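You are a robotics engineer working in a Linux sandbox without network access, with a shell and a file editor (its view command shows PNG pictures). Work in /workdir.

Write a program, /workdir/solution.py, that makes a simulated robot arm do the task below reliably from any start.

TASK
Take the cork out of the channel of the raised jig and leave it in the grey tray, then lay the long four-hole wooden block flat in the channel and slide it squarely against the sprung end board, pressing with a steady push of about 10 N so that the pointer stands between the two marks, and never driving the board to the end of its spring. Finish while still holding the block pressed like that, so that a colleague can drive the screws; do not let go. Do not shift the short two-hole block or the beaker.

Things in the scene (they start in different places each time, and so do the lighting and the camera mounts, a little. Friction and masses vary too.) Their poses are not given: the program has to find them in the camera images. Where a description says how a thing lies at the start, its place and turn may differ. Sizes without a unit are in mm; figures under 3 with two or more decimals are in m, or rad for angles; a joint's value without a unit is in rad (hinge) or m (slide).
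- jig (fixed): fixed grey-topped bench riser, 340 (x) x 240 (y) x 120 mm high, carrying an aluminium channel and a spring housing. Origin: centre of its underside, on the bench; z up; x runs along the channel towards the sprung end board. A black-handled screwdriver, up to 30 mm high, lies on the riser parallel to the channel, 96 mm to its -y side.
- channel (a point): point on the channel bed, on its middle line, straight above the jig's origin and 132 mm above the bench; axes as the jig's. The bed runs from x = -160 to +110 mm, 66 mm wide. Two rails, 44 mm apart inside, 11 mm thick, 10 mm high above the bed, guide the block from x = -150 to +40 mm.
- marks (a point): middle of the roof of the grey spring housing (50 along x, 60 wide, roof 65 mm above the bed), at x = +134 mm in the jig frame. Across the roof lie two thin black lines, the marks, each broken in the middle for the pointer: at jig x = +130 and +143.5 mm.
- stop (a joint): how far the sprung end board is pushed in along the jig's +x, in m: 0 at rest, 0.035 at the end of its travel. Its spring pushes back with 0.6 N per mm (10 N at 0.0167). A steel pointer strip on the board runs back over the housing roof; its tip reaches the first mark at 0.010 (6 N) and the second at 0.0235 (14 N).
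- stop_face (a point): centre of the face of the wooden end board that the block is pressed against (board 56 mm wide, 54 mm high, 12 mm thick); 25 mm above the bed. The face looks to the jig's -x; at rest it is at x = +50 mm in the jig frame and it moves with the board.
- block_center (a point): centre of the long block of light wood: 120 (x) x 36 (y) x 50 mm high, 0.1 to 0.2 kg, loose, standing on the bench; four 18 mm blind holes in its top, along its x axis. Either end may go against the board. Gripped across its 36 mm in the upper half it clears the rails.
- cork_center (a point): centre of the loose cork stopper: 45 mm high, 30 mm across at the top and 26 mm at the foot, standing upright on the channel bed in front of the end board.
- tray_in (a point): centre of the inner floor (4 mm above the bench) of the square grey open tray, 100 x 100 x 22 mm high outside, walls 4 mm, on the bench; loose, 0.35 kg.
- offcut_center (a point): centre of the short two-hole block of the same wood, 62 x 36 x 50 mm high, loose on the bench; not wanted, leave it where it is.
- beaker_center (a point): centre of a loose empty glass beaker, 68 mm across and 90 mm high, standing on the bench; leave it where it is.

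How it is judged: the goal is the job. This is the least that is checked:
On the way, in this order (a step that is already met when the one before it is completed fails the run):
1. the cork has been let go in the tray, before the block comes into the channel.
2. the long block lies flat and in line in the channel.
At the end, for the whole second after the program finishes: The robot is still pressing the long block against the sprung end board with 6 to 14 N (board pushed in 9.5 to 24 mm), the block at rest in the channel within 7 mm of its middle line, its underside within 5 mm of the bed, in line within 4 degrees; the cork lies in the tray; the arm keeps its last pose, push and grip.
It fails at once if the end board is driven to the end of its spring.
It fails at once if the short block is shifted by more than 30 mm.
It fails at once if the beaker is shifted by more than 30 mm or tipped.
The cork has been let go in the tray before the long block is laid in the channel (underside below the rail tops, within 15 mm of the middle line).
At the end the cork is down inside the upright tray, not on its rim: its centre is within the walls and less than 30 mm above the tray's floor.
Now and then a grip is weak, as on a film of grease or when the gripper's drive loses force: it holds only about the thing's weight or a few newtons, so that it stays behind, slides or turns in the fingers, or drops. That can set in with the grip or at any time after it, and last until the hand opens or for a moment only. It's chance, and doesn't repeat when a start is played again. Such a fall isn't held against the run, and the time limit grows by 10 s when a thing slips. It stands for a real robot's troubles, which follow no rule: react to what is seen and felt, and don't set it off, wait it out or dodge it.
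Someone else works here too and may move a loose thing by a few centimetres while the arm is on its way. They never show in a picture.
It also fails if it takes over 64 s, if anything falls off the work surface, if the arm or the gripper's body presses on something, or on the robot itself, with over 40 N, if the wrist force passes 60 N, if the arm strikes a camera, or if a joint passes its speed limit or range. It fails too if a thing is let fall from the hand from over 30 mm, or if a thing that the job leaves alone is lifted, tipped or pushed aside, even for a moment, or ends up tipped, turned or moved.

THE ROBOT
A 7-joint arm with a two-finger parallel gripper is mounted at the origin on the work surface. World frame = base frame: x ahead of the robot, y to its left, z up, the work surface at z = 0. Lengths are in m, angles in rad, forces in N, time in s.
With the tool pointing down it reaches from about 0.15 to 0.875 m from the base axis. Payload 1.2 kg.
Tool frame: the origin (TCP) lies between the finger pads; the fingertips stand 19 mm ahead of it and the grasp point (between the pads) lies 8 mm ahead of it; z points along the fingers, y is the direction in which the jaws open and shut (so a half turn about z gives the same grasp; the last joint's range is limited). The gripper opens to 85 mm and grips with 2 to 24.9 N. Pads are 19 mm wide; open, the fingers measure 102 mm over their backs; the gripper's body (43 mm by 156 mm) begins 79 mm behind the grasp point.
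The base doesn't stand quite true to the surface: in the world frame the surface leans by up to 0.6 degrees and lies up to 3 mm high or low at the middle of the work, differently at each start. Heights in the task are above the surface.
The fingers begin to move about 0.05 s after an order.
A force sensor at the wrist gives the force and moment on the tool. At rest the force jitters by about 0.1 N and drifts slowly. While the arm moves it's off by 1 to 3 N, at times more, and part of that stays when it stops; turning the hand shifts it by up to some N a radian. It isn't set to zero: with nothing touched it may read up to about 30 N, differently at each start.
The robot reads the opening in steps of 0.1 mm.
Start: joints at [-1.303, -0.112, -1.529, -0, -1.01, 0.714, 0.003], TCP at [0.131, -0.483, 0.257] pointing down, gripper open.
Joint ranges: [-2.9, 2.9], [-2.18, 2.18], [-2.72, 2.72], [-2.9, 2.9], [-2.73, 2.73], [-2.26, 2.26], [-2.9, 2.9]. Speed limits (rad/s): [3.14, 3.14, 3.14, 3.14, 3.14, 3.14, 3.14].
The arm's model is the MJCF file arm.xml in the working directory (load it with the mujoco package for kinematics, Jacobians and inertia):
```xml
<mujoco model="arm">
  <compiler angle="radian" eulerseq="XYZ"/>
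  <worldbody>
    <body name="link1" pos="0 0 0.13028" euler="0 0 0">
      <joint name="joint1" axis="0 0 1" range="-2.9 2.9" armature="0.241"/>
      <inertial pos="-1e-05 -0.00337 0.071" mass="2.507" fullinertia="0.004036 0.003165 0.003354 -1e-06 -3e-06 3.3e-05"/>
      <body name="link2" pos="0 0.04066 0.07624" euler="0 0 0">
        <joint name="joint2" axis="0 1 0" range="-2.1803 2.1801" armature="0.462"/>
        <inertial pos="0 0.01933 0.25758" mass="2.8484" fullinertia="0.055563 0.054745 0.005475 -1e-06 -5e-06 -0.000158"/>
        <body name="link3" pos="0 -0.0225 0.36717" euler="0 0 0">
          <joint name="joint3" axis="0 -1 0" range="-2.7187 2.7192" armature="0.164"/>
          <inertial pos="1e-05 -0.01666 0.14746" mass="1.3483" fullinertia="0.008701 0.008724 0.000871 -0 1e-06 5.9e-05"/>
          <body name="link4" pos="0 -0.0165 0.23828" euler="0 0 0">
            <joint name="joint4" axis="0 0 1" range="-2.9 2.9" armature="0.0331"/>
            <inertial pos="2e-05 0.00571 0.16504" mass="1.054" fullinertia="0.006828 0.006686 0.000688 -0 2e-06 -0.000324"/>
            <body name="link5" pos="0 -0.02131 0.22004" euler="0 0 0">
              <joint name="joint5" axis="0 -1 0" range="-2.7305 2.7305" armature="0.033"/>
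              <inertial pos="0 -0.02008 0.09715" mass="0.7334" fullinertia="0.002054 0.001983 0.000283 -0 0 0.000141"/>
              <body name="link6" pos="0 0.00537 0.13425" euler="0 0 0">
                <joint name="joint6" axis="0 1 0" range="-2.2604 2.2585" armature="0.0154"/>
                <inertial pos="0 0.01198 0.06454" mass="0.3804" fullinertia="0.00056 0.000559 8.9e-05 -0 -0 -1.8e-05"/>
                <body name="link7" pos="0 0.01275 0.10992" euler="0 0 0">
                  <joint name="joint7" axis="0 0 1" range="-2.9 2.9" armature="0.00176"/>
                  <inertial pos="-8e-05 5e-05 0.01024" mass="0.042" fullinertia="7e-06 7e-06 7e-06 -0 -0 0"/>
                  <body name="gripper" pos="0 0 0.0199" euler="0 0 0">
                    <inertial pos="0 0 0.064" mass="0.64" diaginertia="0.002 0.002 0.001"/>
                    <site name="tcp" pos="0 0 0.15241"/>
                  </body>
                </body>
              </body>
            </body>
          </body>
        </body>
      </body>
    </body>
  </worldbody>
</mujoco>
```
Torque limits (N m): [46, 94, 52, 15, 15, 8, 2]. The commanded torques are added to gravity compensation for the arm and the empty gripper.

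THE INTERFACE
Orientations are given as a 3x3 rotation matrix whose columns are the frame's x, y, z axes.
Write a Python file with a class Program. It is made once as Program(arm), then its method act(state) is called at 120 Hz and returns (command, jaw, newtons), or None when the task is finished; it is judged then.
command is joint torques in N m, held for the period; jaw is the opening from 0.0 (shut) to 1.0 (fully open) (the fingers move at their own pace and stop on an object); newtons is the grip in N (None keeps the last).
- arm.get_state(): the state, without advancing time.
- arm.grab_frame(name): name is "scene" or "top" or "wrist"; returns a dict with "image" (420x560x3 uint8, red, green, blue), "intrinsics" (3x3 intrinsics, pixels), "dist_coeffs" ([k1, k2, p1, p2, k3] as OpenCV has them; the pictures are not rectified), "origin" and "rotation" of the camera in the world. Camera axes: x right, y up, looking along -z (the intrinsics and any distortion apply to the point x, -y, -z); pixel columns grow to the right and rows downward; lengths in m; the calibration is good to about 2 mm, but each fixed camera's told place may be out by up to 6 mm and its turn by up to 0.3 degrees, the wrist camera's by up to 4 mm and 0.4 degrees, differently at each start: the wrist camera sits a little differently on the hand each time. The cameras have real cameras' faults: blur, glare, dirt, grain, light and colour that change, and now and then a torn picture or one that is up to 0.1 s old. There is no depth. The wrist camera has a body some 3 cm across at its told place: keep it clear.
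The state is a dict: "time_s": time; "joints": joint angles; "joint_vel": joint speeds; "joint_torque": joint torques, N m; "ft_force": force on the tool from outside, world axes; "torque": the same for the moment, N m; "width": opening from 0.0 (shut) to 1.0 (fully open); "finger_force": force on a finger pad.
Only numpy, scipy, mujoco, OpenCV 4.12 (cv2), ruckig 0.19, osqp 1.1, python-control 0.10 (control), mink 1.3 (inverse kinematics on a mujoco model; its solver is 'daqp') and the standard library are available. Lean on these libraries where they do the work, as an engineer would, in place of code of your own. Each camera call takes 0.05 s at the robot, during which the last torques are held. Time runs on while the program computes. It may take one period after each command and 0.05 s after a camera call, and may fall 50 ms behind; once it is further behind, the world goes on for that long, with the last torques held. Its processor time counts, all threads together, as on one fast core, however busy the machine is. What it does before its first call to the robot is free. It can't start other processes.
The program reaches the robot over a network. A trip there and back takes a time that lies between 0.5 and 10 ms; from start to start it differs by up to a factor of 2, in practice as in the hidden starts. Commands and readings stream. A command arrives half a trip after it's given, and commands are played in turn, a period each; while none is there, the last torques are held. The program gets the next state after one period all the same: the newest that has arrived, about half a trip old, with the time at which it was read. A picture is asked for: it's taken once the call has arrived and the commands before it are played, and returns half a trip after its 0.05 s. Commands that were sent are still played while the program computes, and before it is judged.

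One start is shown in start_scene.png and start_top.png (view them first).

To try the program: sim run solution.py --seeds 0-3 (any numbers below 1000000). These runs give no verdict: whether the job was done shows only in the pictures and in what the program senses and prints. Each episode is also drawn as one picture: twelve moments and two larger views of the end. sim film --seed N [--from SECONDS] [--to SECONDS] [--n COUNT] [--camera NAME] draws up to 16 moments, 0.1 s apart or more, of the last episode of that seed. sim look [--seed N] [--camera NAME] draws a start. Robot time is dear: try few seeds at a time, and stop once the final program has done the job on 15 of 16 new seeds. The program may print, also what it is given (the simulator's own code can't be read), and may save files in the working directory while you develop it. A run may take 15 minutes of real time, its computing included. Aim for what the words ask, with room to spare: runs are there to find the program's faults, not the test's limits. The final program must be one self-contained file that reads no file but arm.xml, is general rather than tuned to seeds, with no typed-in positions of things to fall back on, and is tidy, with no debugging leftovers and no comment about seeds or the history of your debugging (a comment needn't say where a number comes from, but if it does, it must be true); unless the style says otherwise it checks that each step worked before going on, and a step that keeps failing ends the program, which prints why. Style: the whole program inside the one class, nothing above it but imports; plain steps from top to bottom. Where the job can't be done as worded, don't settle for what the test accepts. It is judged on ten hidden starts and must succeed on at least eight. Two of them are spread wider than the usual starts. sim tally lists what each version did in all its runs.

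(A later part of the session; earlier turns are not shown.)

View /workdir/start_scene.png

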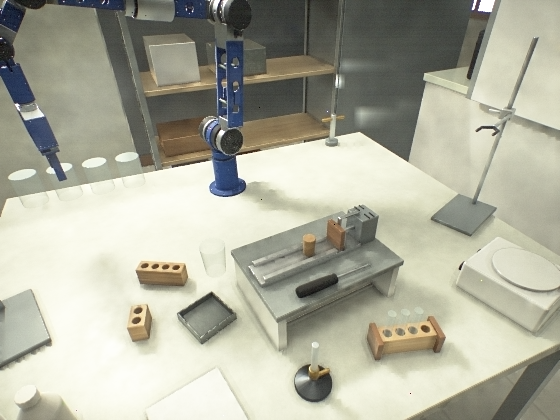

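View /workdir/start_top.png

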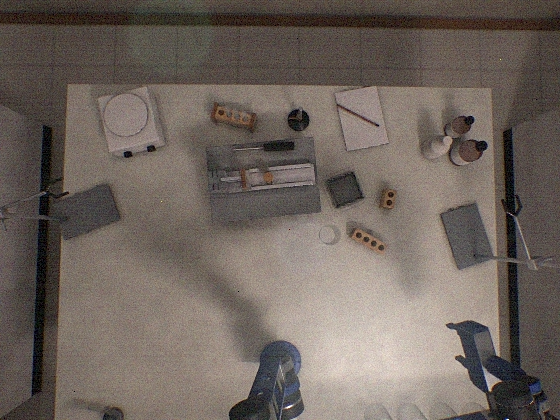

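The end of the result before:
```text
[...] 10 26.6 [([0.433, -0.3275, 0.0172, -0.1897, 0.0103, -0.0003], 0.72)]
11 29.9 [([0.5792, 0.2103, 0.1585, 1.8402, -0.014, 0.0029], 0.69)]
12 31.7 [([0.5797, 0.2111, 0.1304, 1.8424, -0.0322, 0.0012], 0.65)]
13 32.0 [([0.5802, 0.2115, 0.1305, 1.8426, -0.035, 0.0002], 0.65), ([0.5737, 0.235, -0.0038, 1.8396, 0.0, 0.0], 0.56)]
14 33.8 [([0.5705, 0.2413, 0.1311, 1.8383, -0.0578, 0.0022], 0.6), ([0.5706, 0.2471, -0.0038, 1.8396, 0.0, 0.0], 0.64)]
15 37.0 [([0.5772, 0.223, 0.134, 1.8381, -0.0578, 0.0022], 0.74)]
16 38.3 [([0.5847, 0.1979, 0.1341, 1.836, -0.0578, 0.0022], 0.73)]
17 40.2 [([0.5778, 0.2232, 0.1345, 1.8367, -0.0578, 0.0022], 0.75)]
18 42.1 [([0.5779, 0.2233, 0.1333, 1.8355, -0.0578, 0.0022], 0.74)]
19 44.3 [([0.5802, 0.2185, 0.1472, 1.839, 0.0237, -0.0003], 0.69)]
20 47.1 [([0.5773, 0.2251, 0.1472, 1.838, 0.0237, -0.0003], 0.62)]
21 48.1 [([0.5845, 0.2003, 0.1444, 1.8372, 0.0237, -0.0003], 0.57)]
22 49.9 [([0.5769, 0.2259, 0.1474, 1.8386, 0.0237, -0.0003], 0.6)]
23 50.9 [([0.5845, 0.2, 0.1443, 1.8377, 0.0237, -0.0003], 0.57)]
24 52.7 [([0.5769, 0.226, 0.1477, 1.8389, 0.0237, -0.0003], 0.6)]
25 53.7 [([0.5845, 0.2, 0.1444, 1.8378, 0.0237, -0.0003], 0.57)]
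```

View /workdir/dev/a.png

View /workdir/dev/b.png

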